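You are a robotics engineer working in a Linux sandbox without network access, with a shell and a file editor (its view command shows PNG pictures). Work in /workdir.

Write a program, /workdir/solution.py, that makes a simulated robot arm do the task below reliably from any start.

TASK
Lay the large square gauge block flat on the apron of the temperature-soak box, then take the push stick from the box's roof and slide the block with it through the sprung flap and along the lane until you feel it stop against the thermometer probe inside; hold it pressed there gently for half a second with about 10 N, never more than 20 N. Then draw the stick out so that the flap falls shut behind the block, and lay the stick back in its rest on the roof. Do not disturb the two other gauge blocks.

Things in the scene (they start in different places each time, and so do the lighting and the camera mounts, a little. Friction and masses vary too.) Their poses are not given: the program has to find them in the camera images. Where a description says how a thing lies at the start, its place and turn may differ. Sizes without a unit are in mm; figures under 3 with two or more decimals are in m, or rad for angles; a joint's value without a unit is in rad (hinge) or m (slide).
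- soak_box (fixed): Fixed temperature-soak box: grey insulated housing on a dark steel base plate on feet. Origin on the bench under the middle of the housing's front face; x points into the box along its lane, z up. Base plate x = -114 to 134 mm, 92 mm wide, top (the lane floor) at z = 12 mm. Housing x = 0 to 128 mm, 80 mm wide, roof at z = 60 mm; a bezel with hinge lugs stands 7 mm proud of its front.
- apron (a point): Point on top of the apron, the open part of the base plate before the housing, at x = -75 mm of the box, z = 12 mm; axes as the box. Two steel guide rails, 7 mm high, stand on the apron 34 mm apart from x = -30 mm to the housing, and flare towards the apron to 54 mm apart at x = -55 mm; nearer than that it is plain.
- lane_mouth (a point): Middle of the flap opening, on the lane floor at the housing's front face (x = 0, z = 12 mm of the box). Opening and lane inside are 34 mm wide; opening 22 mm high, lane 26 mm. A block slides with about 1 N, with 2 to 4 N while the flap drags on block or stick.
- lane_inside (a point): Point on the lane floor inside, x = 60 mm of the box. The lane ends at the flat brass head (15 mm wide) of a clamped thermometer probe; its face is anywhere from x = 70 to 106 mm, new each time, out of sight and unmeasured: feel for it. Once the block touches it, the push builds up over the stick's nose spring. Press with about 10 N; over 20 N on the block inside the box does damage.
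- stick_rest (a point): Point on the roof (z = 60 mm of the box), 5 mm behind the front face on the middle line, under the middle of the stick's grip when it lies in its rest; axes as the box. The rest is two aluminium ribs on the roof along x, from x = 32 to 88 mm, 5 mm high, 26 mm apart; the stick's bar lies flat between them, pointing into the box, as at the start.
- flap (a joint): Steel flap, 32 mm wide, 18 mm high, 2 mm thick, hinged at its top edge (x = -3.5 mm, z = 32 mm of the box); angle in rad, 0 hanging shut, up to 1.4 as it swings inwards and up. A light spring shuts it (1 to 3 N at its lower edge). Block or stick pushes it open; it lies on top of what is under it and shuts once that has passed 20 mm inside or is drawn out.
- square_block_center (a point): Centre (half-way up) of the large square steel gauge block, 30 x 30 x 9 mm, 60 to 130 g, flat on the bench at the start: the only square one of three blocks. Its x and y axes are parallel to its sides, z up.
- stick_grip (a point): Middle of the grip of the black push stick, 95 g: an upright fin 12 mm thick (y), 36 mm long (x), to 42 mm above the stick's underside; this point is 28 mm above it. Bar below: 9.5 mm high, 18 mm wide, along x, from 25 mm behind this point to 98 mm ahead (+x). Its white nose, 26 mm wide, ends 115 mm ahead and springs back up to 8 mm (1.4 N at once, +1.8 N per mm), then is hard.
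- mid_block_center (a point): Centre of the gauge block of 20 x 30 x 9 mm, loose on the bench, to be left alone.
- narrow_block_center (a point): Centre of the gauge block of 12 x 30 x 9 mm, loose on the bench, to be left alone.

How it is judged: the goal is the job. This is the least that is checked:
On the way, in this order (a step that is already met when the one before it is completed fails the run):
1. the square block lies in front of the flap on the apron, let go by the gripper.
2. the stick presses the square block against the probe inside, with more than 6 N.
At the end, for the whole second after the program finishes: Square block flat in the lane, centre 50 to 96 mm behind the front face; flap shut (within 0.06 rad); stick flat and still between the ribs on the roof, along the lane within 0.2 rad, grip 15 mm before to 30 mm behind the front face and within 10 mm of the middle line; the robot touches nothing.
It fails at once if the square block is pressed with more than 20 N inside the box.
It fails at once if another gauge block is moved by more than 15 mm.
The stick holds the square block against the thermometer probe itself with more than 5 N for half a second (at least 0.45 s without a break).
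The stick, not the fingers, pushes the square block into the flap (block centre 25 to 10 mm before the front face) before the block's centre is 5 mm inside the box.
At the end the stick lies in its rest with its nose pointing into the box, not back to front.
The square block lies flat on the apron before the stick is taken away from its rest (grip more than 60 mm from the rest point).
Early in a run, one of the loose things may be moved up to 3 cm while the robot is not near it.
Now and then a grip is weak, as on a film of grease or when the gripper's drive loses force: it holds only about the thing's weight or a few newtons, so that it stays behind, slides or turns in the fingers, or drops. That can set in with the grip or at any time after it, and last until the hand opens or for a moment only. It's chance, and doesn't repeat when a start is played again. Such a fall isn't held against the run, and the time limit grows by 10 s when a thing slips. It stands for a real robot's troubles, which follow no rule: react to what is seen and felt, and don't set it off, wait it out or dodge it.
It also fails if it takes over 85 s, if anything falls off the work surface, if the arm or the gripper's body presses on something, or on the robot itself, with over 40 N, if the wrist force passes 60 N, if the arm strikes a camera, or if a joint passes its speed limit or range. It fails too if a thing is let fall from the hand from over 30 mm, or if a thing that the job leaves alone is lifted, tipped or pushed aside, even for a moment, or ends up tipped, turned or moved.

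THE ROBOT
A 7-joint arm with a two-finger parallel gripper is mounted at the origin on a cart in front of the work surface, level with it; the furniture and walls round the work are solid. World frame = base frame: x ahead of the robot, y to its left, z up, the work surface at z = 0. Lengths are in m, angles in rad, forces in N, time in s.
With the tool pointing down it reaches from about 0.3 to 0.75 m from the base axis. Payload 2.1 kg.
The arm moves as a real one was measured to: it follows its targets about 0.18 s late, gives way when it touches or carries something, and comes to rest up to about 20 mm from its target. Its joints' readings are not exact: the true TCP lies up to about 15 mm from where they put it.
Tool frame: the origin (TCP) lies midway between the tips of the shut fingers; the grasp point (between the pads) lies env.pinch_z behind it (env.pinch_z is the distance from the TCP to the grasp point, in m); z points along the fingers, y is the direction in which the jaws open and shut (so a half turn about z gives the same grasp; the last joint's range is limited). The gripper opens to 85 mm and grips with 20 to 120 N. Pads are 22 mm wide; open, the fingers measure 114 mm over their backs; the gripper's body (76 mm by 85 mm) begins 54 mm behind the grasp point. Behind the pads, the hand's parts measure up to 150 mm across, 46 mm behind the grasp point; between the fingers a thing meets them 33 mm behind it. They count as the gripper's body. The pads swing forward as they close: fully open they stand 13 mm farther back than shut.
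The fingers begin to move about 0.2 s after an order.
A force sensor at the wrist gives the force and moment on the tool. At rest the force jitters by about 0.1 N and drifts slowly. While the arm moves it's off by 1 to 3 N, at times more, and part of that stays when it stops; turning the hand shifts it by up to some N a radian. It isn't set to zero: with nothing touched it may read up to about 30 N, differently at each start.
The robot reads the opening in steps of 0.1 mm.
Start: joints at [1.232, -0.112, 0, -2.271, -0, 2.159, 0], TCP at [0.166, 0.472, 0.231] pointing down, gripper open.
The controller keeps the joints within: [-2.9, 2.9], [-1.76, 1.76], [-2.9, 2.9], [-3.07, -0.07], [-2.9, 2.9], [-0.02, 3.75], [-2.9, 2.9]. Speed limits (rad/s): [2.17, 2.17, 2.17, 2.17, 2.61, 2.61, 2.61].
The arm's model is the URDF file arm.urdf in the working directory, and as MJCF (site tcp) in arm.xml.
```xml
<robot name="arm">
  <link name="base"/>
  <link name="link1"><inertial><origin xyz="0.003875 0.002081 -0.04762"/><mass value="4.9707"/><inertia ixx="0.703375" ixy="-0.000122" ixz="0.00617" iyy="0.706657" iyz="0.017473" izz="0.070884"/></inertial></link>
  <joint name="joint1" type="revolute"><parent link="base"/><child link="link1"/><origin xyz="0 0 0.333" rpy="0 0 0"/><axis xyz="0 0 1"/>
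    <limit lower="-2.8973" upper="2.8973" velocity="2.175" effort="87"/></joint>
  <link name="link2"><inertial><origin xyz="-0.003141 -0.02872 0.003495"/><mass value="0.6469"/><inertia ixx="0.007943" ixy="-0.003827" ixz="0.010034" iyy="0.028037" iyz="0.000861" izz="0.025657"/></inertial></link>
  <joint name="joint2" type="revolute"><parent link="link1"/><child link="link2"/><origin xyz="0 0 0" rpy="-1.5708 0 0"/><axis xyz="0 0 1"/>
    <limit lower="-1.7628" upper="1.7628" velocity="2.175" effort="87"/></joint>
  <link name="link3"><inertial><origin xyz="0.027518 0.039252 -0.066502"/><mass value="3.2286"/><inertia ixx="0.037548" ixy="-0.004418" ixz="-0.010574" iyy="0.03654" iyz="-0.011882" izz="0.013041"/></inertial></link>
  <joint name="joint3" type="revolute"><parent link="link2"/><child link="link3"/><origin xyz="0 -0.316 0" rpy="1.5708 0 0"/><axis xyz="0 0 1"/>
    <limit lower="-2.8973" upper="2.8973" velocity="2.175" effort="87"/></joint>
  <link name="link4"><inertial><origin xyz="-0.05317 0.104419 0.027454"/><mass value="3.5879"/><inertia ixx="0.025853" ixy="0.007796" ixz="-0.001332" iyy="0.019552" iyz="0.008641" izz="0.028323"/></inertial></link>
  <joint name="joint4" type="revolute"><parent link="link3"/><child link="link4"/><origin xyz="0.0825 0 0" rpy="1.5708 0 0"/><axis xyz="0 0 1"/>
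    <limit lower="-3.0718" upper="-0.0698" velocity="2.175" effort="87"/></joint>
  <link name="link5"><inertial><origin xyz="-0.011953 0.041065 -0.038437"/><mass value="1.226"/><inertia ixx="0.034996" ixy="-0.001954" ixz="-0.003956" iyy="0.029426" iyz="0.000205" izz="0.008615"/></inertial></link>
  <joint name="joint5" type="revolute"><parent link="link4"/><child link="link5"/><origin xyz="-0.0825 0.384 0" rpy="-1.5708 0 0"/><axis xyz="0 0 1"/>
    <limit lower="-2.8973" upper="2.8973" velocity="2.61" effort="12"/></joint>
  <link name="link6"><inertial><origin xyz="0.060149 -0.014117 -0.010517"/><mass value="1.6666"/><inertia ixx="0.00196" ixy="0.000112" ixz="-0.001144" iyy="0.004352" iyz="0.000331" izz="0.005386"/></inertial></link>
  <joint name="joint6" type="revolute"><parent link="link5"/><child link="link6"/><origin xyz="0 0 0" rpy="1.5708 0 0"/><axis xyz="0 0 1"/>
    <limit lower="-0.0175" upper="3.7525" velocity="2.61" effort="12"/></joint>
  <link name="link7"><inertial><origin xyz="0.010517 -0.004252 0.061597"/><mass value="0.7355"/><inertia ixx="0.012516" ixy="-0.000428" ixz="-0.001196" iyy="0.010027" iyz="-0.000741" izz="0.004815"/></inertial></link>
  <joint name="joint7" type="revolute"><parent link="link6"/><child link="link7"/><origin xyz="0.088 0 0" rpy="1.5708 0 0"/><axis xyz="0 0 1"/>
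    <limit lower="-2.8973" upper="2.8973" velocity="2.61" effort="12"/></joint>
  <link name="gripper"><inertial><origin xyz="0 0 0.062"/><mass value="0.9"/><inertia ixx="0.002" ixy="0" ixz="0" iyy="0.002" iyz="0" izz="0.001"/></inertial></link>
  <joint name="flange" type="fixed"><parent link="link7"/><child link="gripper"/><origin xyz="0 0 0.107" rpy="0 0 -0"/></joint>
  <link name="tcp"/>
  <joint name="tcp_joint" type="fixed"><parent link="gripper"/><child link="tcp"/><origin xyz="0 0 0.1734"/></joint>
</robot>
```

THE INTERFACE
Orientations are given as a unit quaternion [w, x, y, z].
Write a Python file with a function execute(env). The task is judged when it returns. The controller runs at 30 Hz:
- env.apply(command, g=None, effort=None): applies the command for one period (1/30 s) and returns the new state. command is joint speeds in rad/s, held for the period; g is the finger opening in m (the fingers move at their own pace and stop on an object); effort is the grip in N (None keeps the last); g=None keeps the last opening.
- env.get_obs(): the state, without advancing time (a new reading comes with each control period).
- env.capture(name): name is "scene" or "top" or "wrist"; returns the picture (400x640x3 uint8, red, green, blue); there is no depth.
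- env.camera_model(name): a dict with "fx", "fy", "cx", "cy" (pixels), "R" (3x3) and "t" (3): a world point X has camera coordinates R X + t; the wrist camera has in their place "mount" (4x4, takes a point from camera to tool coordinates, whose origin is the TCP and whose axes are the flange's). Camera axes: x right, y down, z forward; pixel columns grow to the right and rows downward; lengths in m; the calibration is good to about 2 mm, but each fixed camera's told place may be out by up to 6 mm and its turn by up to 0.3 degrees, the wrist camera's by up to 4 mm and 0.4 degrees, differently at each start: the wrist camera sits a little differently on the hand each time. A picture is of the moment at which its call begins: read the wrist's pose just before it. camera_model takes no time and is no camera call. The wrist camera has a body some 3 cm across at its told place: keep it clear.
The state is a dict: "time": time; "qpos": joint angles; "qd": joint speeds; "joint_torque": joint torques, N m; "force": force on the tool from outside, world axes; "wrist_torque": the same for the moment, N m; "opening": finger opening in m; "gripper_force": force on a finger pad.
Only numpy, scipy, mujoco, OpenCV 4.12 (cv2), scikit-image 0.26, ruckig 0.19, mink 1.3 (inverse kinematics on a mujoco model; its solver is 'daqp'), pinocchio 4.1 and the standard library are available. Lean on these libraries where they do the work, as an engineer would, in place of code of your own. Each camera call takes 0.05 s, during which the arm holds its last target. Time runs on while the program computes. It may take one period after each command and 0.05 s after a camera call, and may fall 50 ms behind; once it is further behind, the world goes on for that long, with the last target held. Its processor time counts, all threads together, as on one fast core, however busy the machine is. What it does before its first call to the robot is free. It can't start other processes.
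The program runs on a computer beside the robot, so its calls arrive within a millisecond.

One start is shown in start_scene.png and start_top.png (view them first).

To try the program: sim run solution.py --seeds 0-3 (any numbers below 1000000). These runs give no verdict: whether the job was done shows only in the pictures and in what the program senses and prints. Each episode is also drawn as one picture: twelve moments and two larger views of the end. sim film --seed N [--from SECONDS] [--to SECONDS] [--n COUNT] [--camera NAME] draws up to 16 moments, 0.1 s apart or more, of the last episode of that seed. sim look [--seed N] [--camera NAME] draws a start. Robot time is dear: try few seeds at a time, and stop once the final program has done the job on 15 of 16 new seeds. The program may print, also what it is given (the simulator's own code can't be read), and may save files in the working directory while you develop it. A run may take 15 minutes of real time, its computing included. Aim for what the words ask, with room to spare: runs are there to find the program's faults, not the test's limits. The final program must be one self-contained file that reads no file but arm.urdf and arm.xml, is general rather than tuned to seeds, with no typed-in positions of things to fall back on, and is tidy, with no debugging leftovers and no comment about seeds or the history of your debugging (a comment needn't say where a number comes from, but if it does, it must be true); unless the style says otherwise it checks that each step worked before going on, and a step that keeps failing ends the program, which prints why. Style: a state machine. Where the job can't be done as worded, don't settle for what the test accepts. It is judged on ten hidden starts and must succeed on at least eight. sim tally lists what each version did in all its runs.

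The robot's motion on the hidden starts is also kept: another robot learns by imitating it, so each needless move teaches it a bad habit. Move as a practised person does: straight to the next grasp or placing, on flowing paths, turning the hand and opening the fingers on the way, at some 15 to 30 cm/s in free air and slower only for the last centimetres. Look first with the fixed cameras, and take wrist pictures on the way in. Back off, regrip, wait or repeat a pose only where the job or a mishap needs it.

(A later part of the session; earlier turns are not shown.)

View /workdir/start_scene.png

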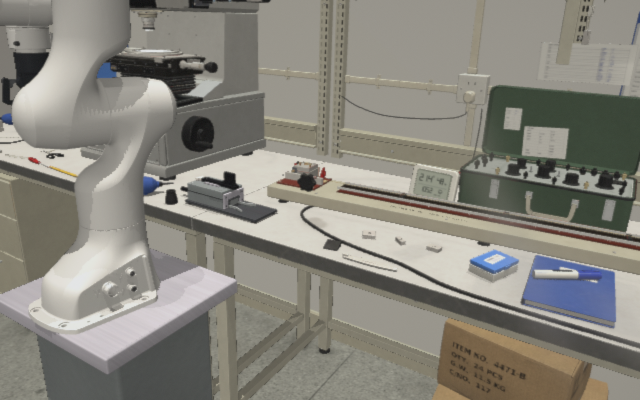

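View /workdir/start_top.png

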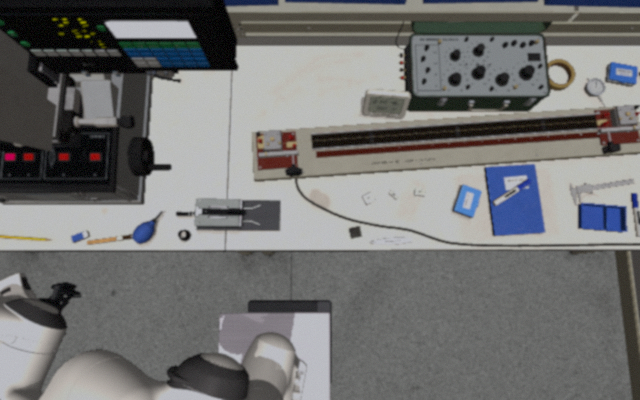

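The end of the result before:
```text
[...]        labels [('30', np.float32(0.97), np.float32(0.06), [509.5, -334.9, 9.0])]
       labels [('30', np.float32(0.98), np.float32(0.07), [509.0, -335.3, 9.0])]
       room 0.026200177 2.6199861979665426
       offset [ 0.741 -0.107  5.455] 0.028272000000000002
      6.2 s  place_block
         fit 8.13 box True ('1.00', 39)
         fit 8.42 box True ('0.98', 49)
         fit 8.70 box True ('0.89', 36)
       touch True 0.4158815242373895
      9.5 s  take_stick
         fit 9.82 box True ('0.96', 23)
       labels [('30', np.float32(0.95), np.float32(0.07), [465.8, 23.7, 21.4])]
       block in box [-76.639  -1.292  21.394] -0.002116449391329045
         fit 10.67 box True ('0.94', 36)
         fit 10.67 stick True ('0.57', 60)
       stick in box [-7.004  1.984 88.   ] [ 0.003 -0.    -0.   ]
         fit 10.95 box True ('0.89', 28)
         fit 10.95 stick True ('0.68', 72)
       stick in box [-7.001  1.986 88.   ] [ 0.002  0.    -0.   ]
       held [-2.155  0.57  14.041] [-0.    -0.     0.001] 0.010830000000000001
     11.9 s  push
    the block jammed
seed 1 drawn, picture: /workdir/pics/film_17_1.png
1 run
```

```bash
cd /workdir; cat > show.py <<'E'
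import sys
from lib import plot
from twr import *
def load(s): return pickle.load(open(f'd/r{s}.pkl','rb'))
def traces(s,t0=0,t1=99,fn='m2.png'):
    c,l,p=load(s); l=[x for x in l if t0<x[1]['time']<t1]; k=Kinematics(); t=[x[1]['time'] for x in l]; B=l[-1][4]
    E=[];R=[];P=[];V=[]
    for v,o,(w,q,_),j,b in l:
        Tw,Tq=k(w)[0],k(q)[0]; E.append((Tq-Tw)[:3,3]@B[:3,:3]*1e3); R.append(Rotation.from_matrix(Tq[:3,:3]@Tw[:3,:3].T).as_rotvec()@B[:3,:3]*1e3); P.append((inv(b)@k(q+j)[0])[:3,3]*1e3); V.append(norm((k(q)[1]@o['qd'])[:3]))
    F=np.array([x[1]['force'] for x in l])@B[:3,:3]
    plot([('tcp in box',t,P),('speed',t,V),('err',t,E),('roterr',t,R),('F',t,F-F[0]),('M',t,np.array([x[1]['wrist_torque'] for x in l])@B[:3,:3]),('open,gf',t,[(x[1]['opening']*1e3,x[1]['gripper_force']) for x in l]),('cmd',t,[x[0] for x in l])],fn,h=180)
def pics(s,t0=0,t1=99,fn='m.png',x0=160,x1=560,S=1.2):
    c,l,p=load(s); out=[]
    for x in p:
        if x['n']=='wrist' and t0<x['o']['time']<t1:
            im=draw(Shot(x['im'],x['o']),x['fits'],S)[:int(340*S),int(x0*S):int(x1*S)].copy(); cv2.putText(im,'%.2f'%x['o']['time'],(5,20),0,.7,(0,255,255),2); out.append(im)
    out=out[:20]; out+=[out[0]*0]*(-len(out)%4); cv2.imwrite(fn,np.vstack([np.hstack(out[i:i+4]) for i in range(0,len(out),4)]))
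if __name__=='__main__':
    a=[float(x) for x in sys.argv[2:]]; traces(sys.argv[1],*a); pics(sys.argv[1],*a)
E
python -c "
from show import *
traces(1);pics(1,5.2)"
```

View /workdir/m.png

View /workdir/m2.png

```text
Traceback (most recent call last):
  File "<string>", line 3, in <module>
    traces(1);pics(1,5.2)
    ~~~~~~^^^
  File "/workdir/show.py", line 8, in traces
    for v,o,(w,q,_),j,b in l:
            ^^^^^^^
TypeError: cannot unpack non-iterable NoneType object
```

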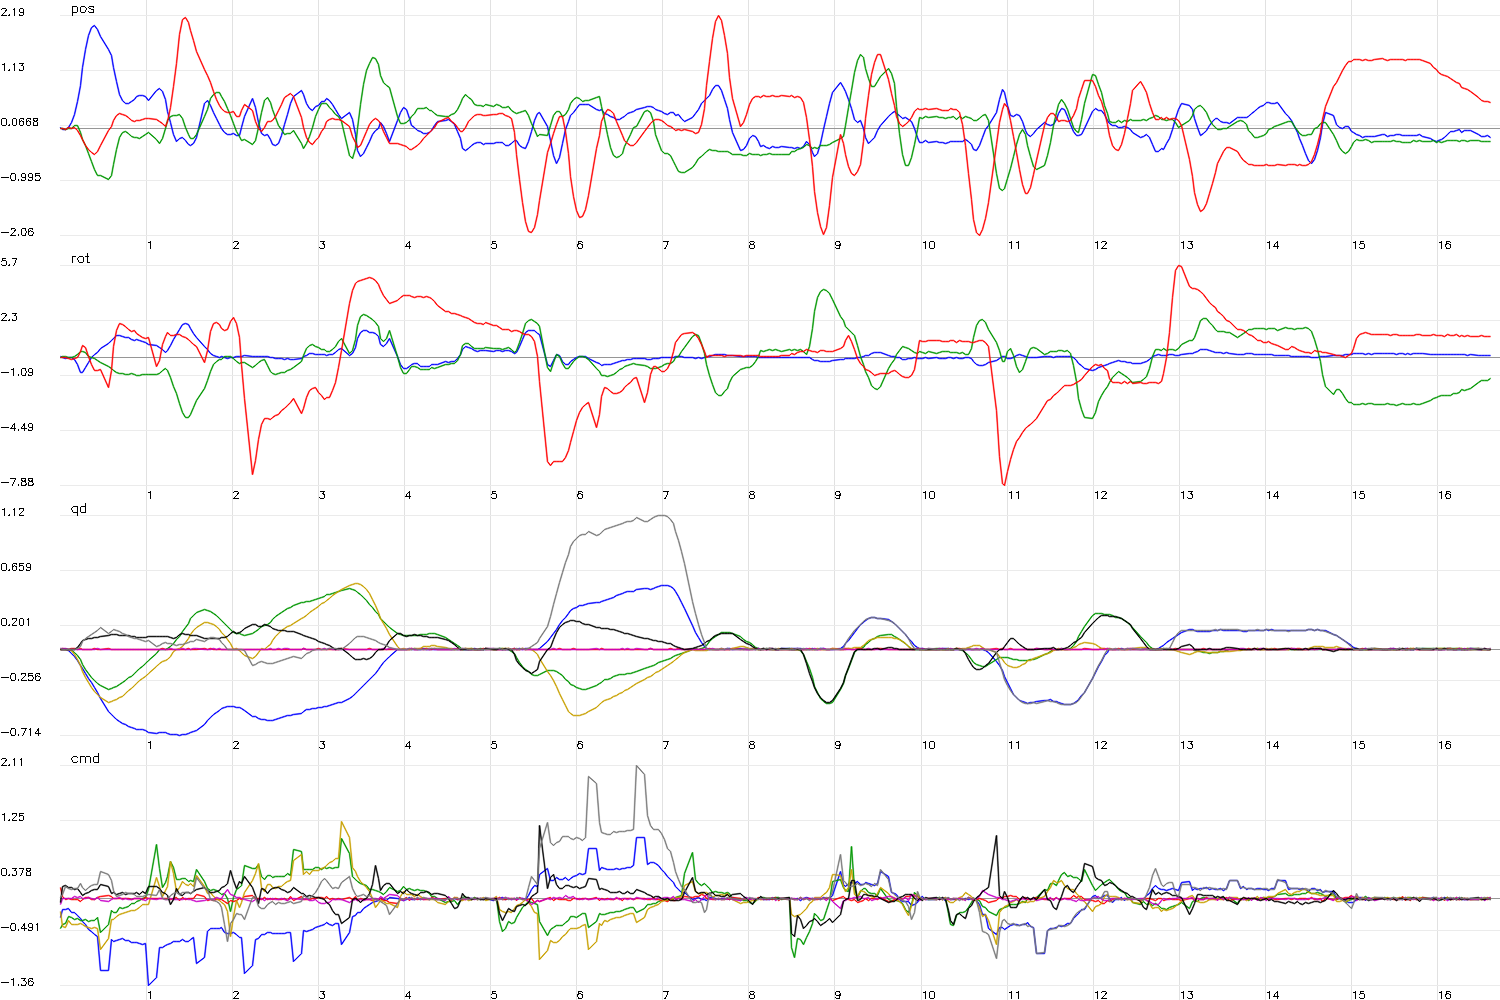

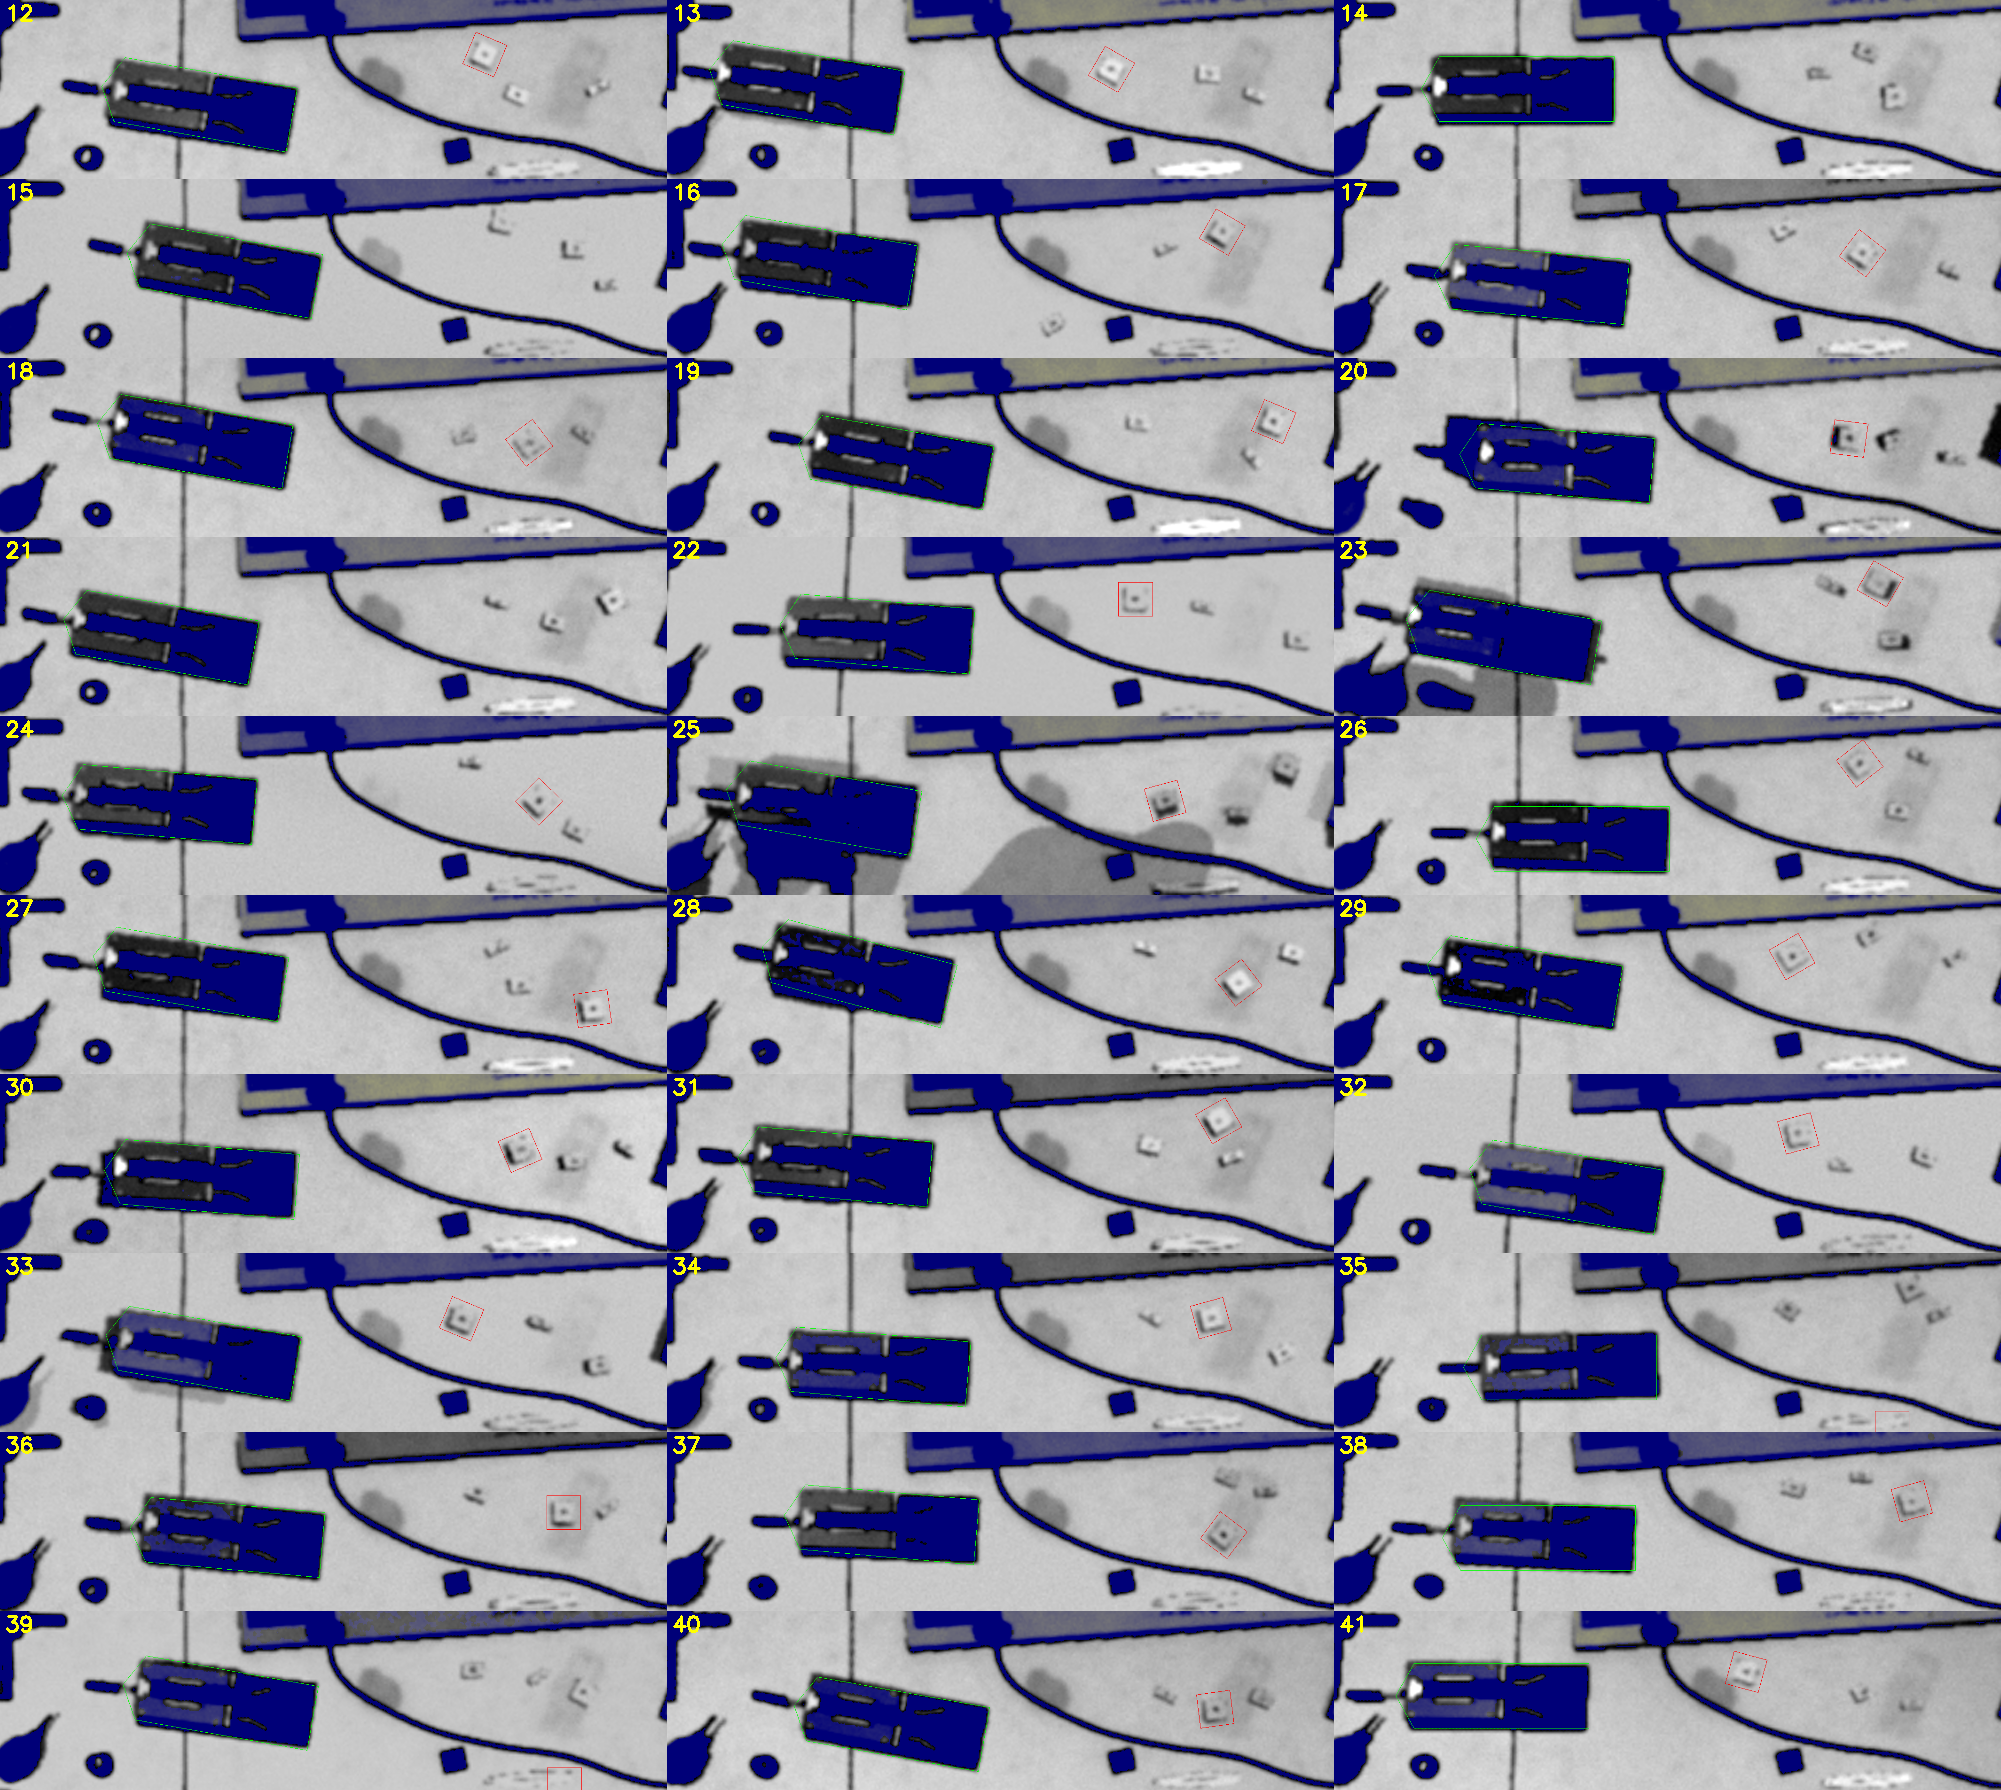

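```bash
cd /workdir; sed -i "s/if t0<x\[1\]\['time'\]<t1\]; k=/if x[2] and t0<x[1]['time']<t1]; k=/" show.py; python -c "
from show import *
traces(1);pics(1,5.2)"
```

View /workdir/m.png

View /workdir/m2.png

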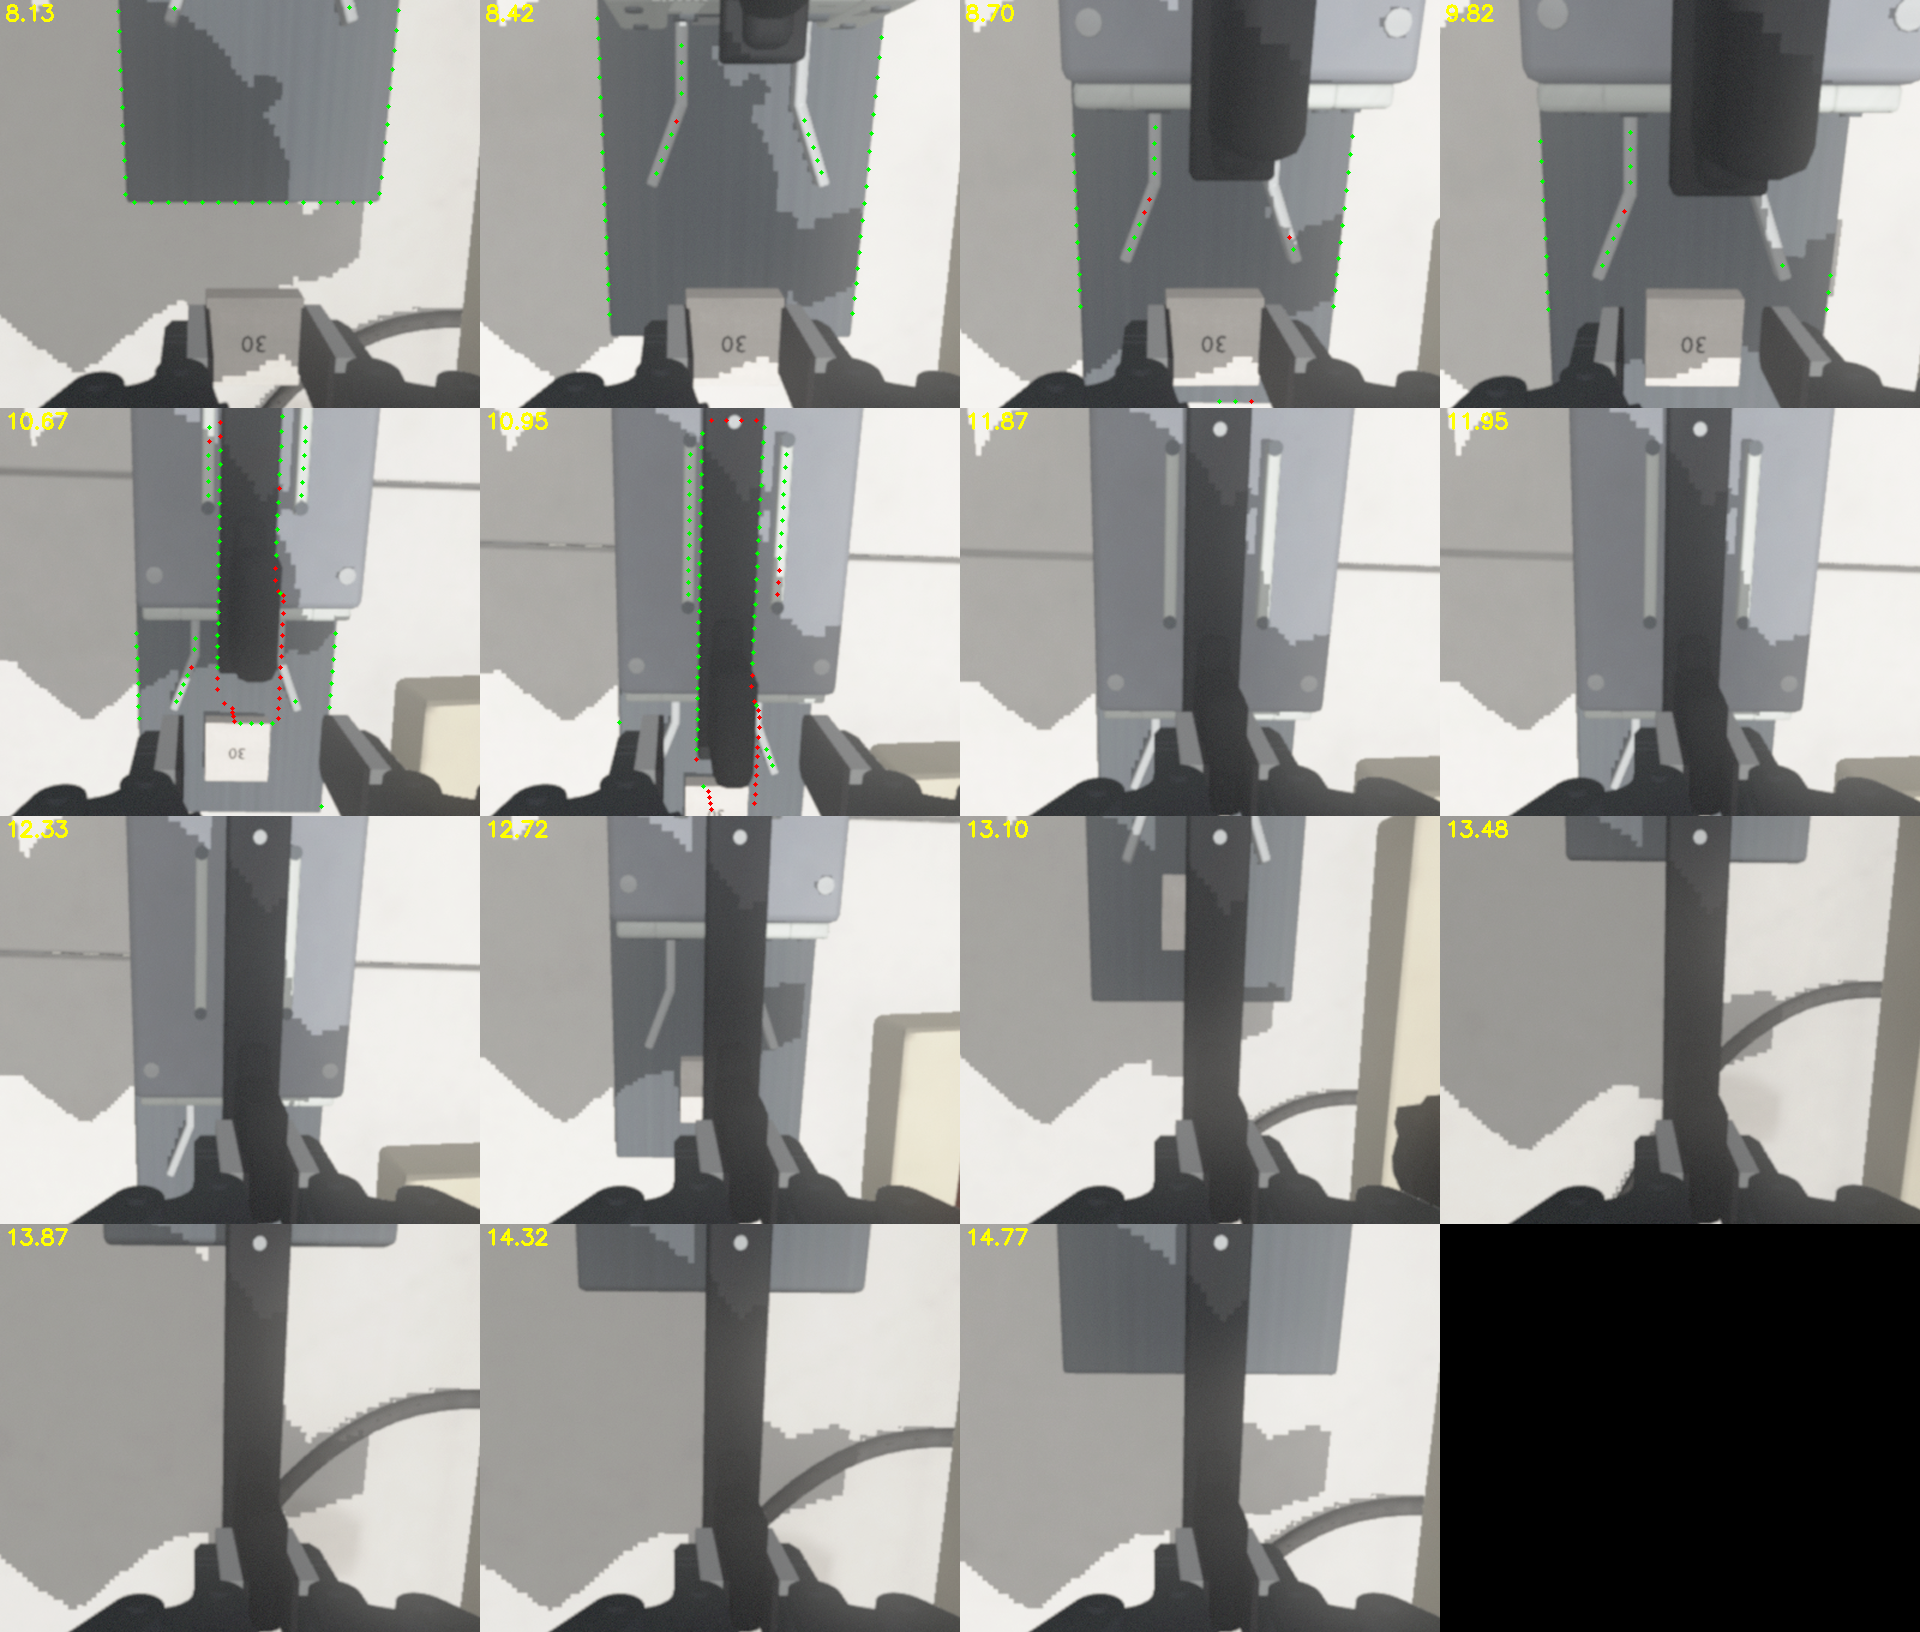

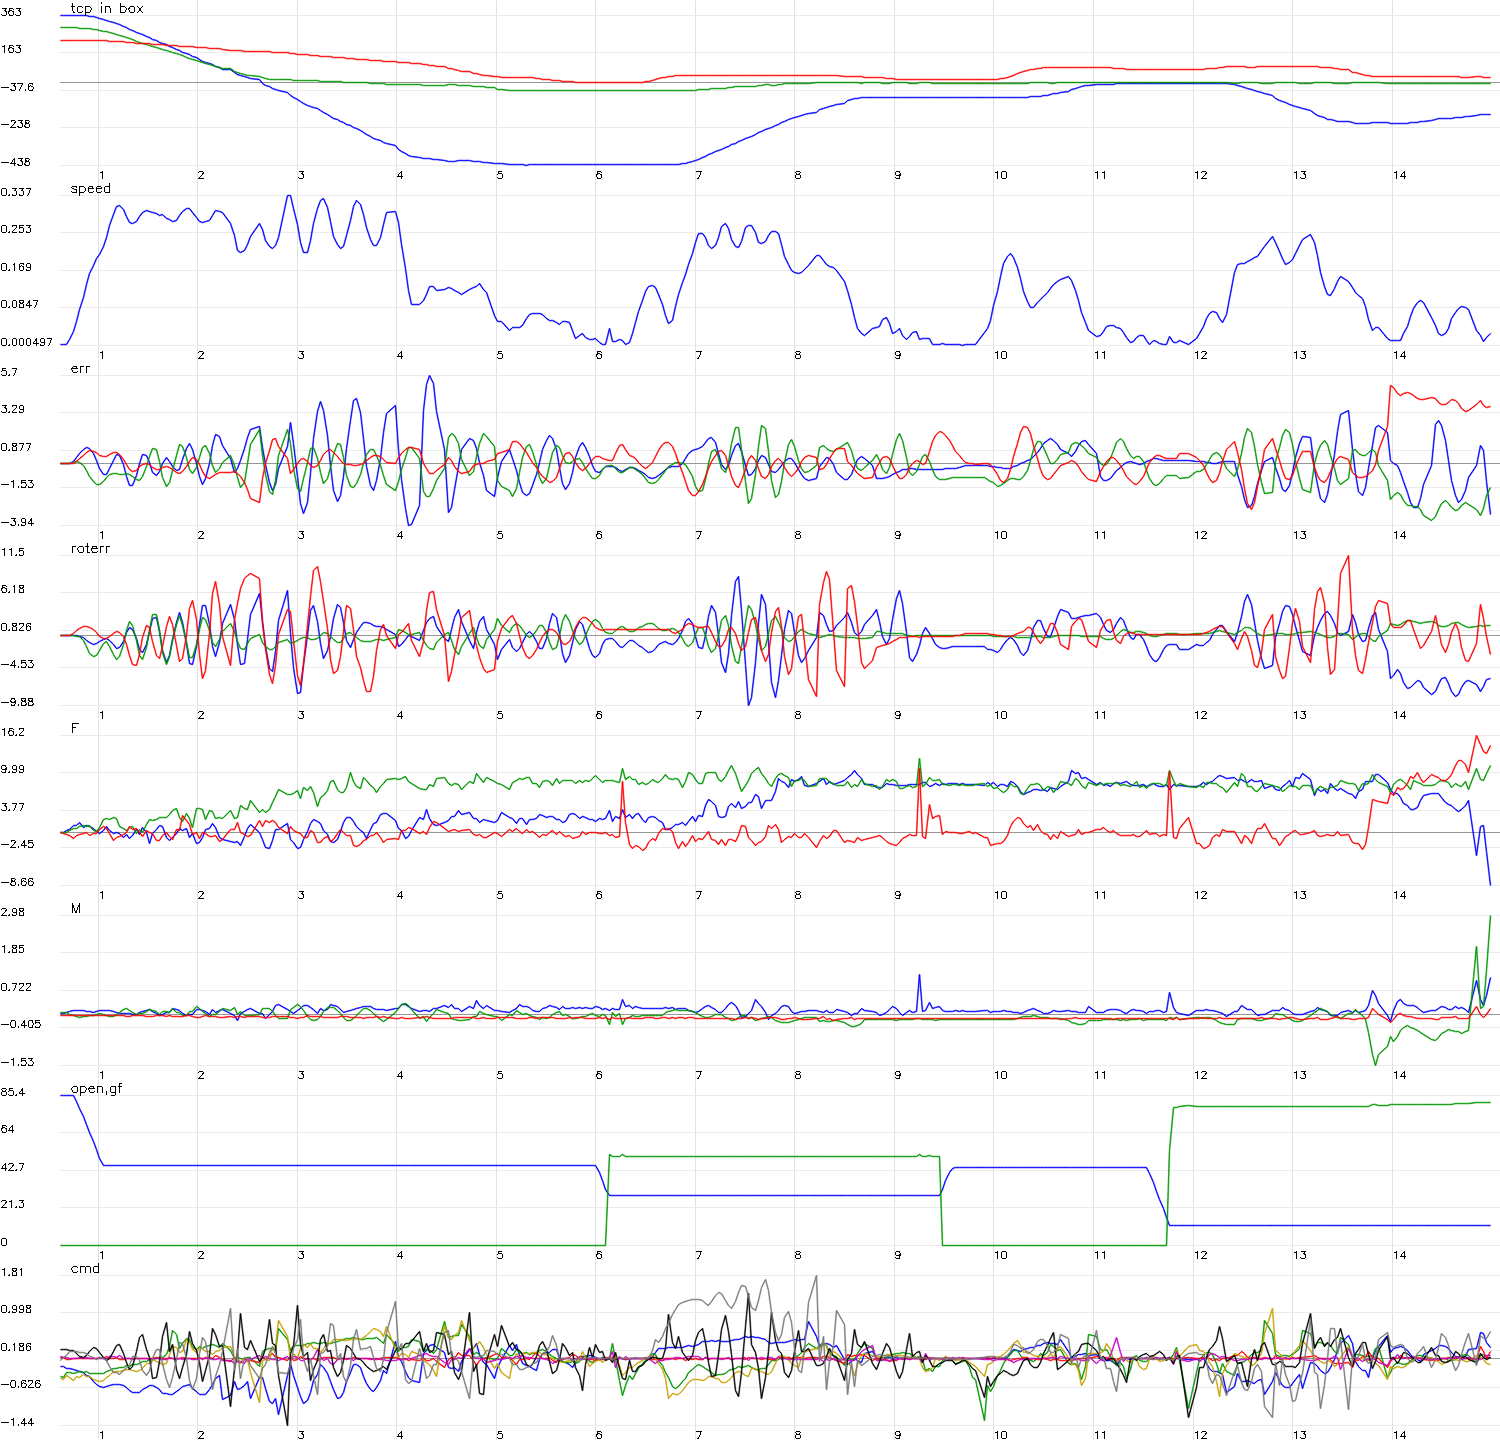

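```bash
cd /workdir; python - <<'E'
s=open('osim.py').read()
s=s.replace("s.ext=np.zeros(3)","s.ext=np.zeros(3); s.hist=[q0.copy()]*60; s.dl=x[33]*300; s.m.dof_armature[:]=x[34:41]; s.jump=JUMP")
s=s.replace("s.qt=s.qt+v/300; s.f+=(s.qt-s.f)*min(1,1/300/s.tau)","s.qt=s.qt+v/300; s.hist=s.hist[1:]+[s.qt]; k=int(s.dl); a=s.dl-k; s.f+=(s.hist[-1-k]*(1-a)+s.hist[-2-k]*a-s.f)*(1-np.exp(-1/300/s.tau))")
s=s[:s.index("x0=np.r_")].replace("class Sim","JUMP=0\nclass Sim")+'''
x0=np.r_[40,30,50,25,35,25,10,400,15,4,6,5,5,3,2,1,37,2,.55,1.15,.8,1.05,.5,.5,.5,0,.7,0,-.5,0,0,0,.02,.05,np.array([.0347,.0878,.0958,.032,.0621,.0664,.021])+.02]
def fromrun(f,tmax):
    c,l,p=pickle.load(open(f,'rb')); q0=p[0]['o']['qpos']; qt=q0+np.cumsum([x[0] for x in l],0)/30
    return [(a,x[1]) for a,x in zip(qt,l) if x[1]['time']<tmax],q0
D=[]
c,l,p=pickle.load(open('d/p1.pkl','rb')); D.append((l,p[0][1]['qpos']))
sc=abs(x0)*.4; sc[25:32]=.7; sc[32]=.008; sc[33]=.02
def fun(z):
    out=[]
    for l,q0 in D:
        e=replay(x0+z*sc,l,q0); out+=[e[::2].ravel()/.003,np.diff(e,axis=0).ravel()/.0006]
    return np.r_[np.concatenate(out),z]
if __name__=='__main__':
    import sys
    from scipy.optimize import least_squares
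    from multiprocessing import Pool
    for a in sys.argv[1:]: f,t=a.split(':'); D.append(fromrun(f,float(t)))
    P=Pool(4); N=len(x0)
    r=least_squares(fun,np.zeros(N),max_nfev=16,jac=lambda z:(lambda F:(np.array(F[1:])-F[0]).T/.03)(P.map(fun,[z]+[z+.03*e for e in np.eye(N)])),bounds=(-2.3,10),loss='soft_l1')
    x=x0+r.x*sc; np.save('dyn.npy',x); print(x[:9],x[9:18],x[18:25],x[25:34],x[34:],sep='\\n'); print([(replay(x,l,q0).std(0),np.diff(replay(x,l,q0),axis=0).std(0)*30) for l,q0 in D])
'''
open('osim.py','w').write(s)
E
export OMP_NUM_THREADS=1 OPENBLAS_NUM_THREADS=1; time python osim.py d/r1.pkl:13.6
```

```bash
cd /workdir; cat > tst.py <<'E'
from show import *
c,l,p=load(1); W=[x for x in p if x['n']=='wrist']; out=[]
sc=Scene(c['wrist'])
for k,x in enumerate(W[:-1]):
    t=x['o']['time']
    if not any(abs(t-u)<.02 for u in (2.25,2.53,2.82,8.42,8.70,10.67,10.95,11.87)): continue
    y=W[k+1]; sc.joints=y['joints']; sc.pose=y['pose']; cam=sc.camera(x['o']['qpos']); T=sc.pose['box']@frame([.003,.002,.088]); S=5
    px=cam.project(carry(T,[[-.005 if 8<t<11 else .04,0,-.01]]))[0].astype(int); n=48 if t<3 else 48
    if 8<t<9: px=np.array([380,80])
    im=x['im'][...,::-1]; im=cv2.resize((255*np.clip(im/140,0,1)**.8).astype(np.uint8),None,fx=S,fy=S,interpolation=cv2.INTER_CUBIC)
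    for sol,col in ((BAR,(0,255,0)),(FIN,(0,0,255))):
        for q in cam.project(carry(T,corners(sol))): cv2.circle(im,tuple(((q+.5)*S).astype(int)),3,col,-1)
    cv2.circle(im,tuple(((cam.project(carry(T,STICK_DOT))+.5)*S).astype(int)),3,(255,0,0),-1)
    if t<3: im=np.rot90(im[(px[1]-n)*S:(px[1]+n)*S,max(0,px[0]-110)*S:(max(0,px[0]-110)+220)*S])
    elif t>11: im=im[0:220*S,(px[0]-n)*S:(px[0]+n)*S]
    else: v=max(0,px[1]-110); im=im[v*S:(v+220)*S,(px[0]-n)*S:(px[0]+n)*S]
    print(t,im.shape,(inv(T)@cam.pose)[:3,3]*1e3); out.append(np.ascontiguousarray(im))
out=[cv2.resize(o,(480,1100)) for o in out]
cv2.imwrite('m.png',np.vstack([np.hstack(out[:4]),np.hstack(out[4:])]))
E
python tst.py
```

View /workdir/m.png

```text
[ 50.8042  46.0816  54.2134  37.7804  30.2827  46.1385  15.0072 316.3403  18.7118]
[ 5.483   7.97   11.162   7.0441  3.1258  3.9078  1.4483 27.5099  2.4791]
[0.6717 1.4187 0.5502 1.2057 0.8622 1.0126 0.6747]
[ 0.4212  1.0273  0.0714 -0.6498  0.3276  0.2348  0.0554  0.0102  0.0632]
[0.0554 0.2019 0.1354 0.0689 0.0834 0.1494 0.0465]
[(array([0.0011, 0.0013, 0.001 , 0.0016, 0.    , 0.001 , 0.0006]), array([0.0037, 0.0047, 0.0031, 0.0038, 0.0002, 0.0042, 0.0026])), (array([0.0016, 0.0022, 0.0012, 0.0016, 0.0018, 0.002 , 0.001 ]), array([0.0066, 0.0089, 0.0035, 0.0122, 0.0036, 0.0102, 0.0036]))]

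real	0m27.735s
user	1m26.954s
sys	0m0.263s
```

```text
2.25 (1100, 480, 3) [ 12.92 119.43 229.43]
2.5333 (1100, 480, 3) [-36.59  88.25 220.33]
2.8167 (1100, 480, 3) [-92.37  81.96 212.76]
8.4167 (1100, 480, 3) [-34.54  19.87  89.78]
8.7 (1100, 480, 3) [-9.56 17.58 84.09]
10.6667 (1100, 480, 3) [ 26.92  17.81 137.41]
10.95 (1100, 480, 3) [ 58.95  17.95 135.94]
11.8667 (1100, 480, 3) [ 62.42  19.34 127.43]
```

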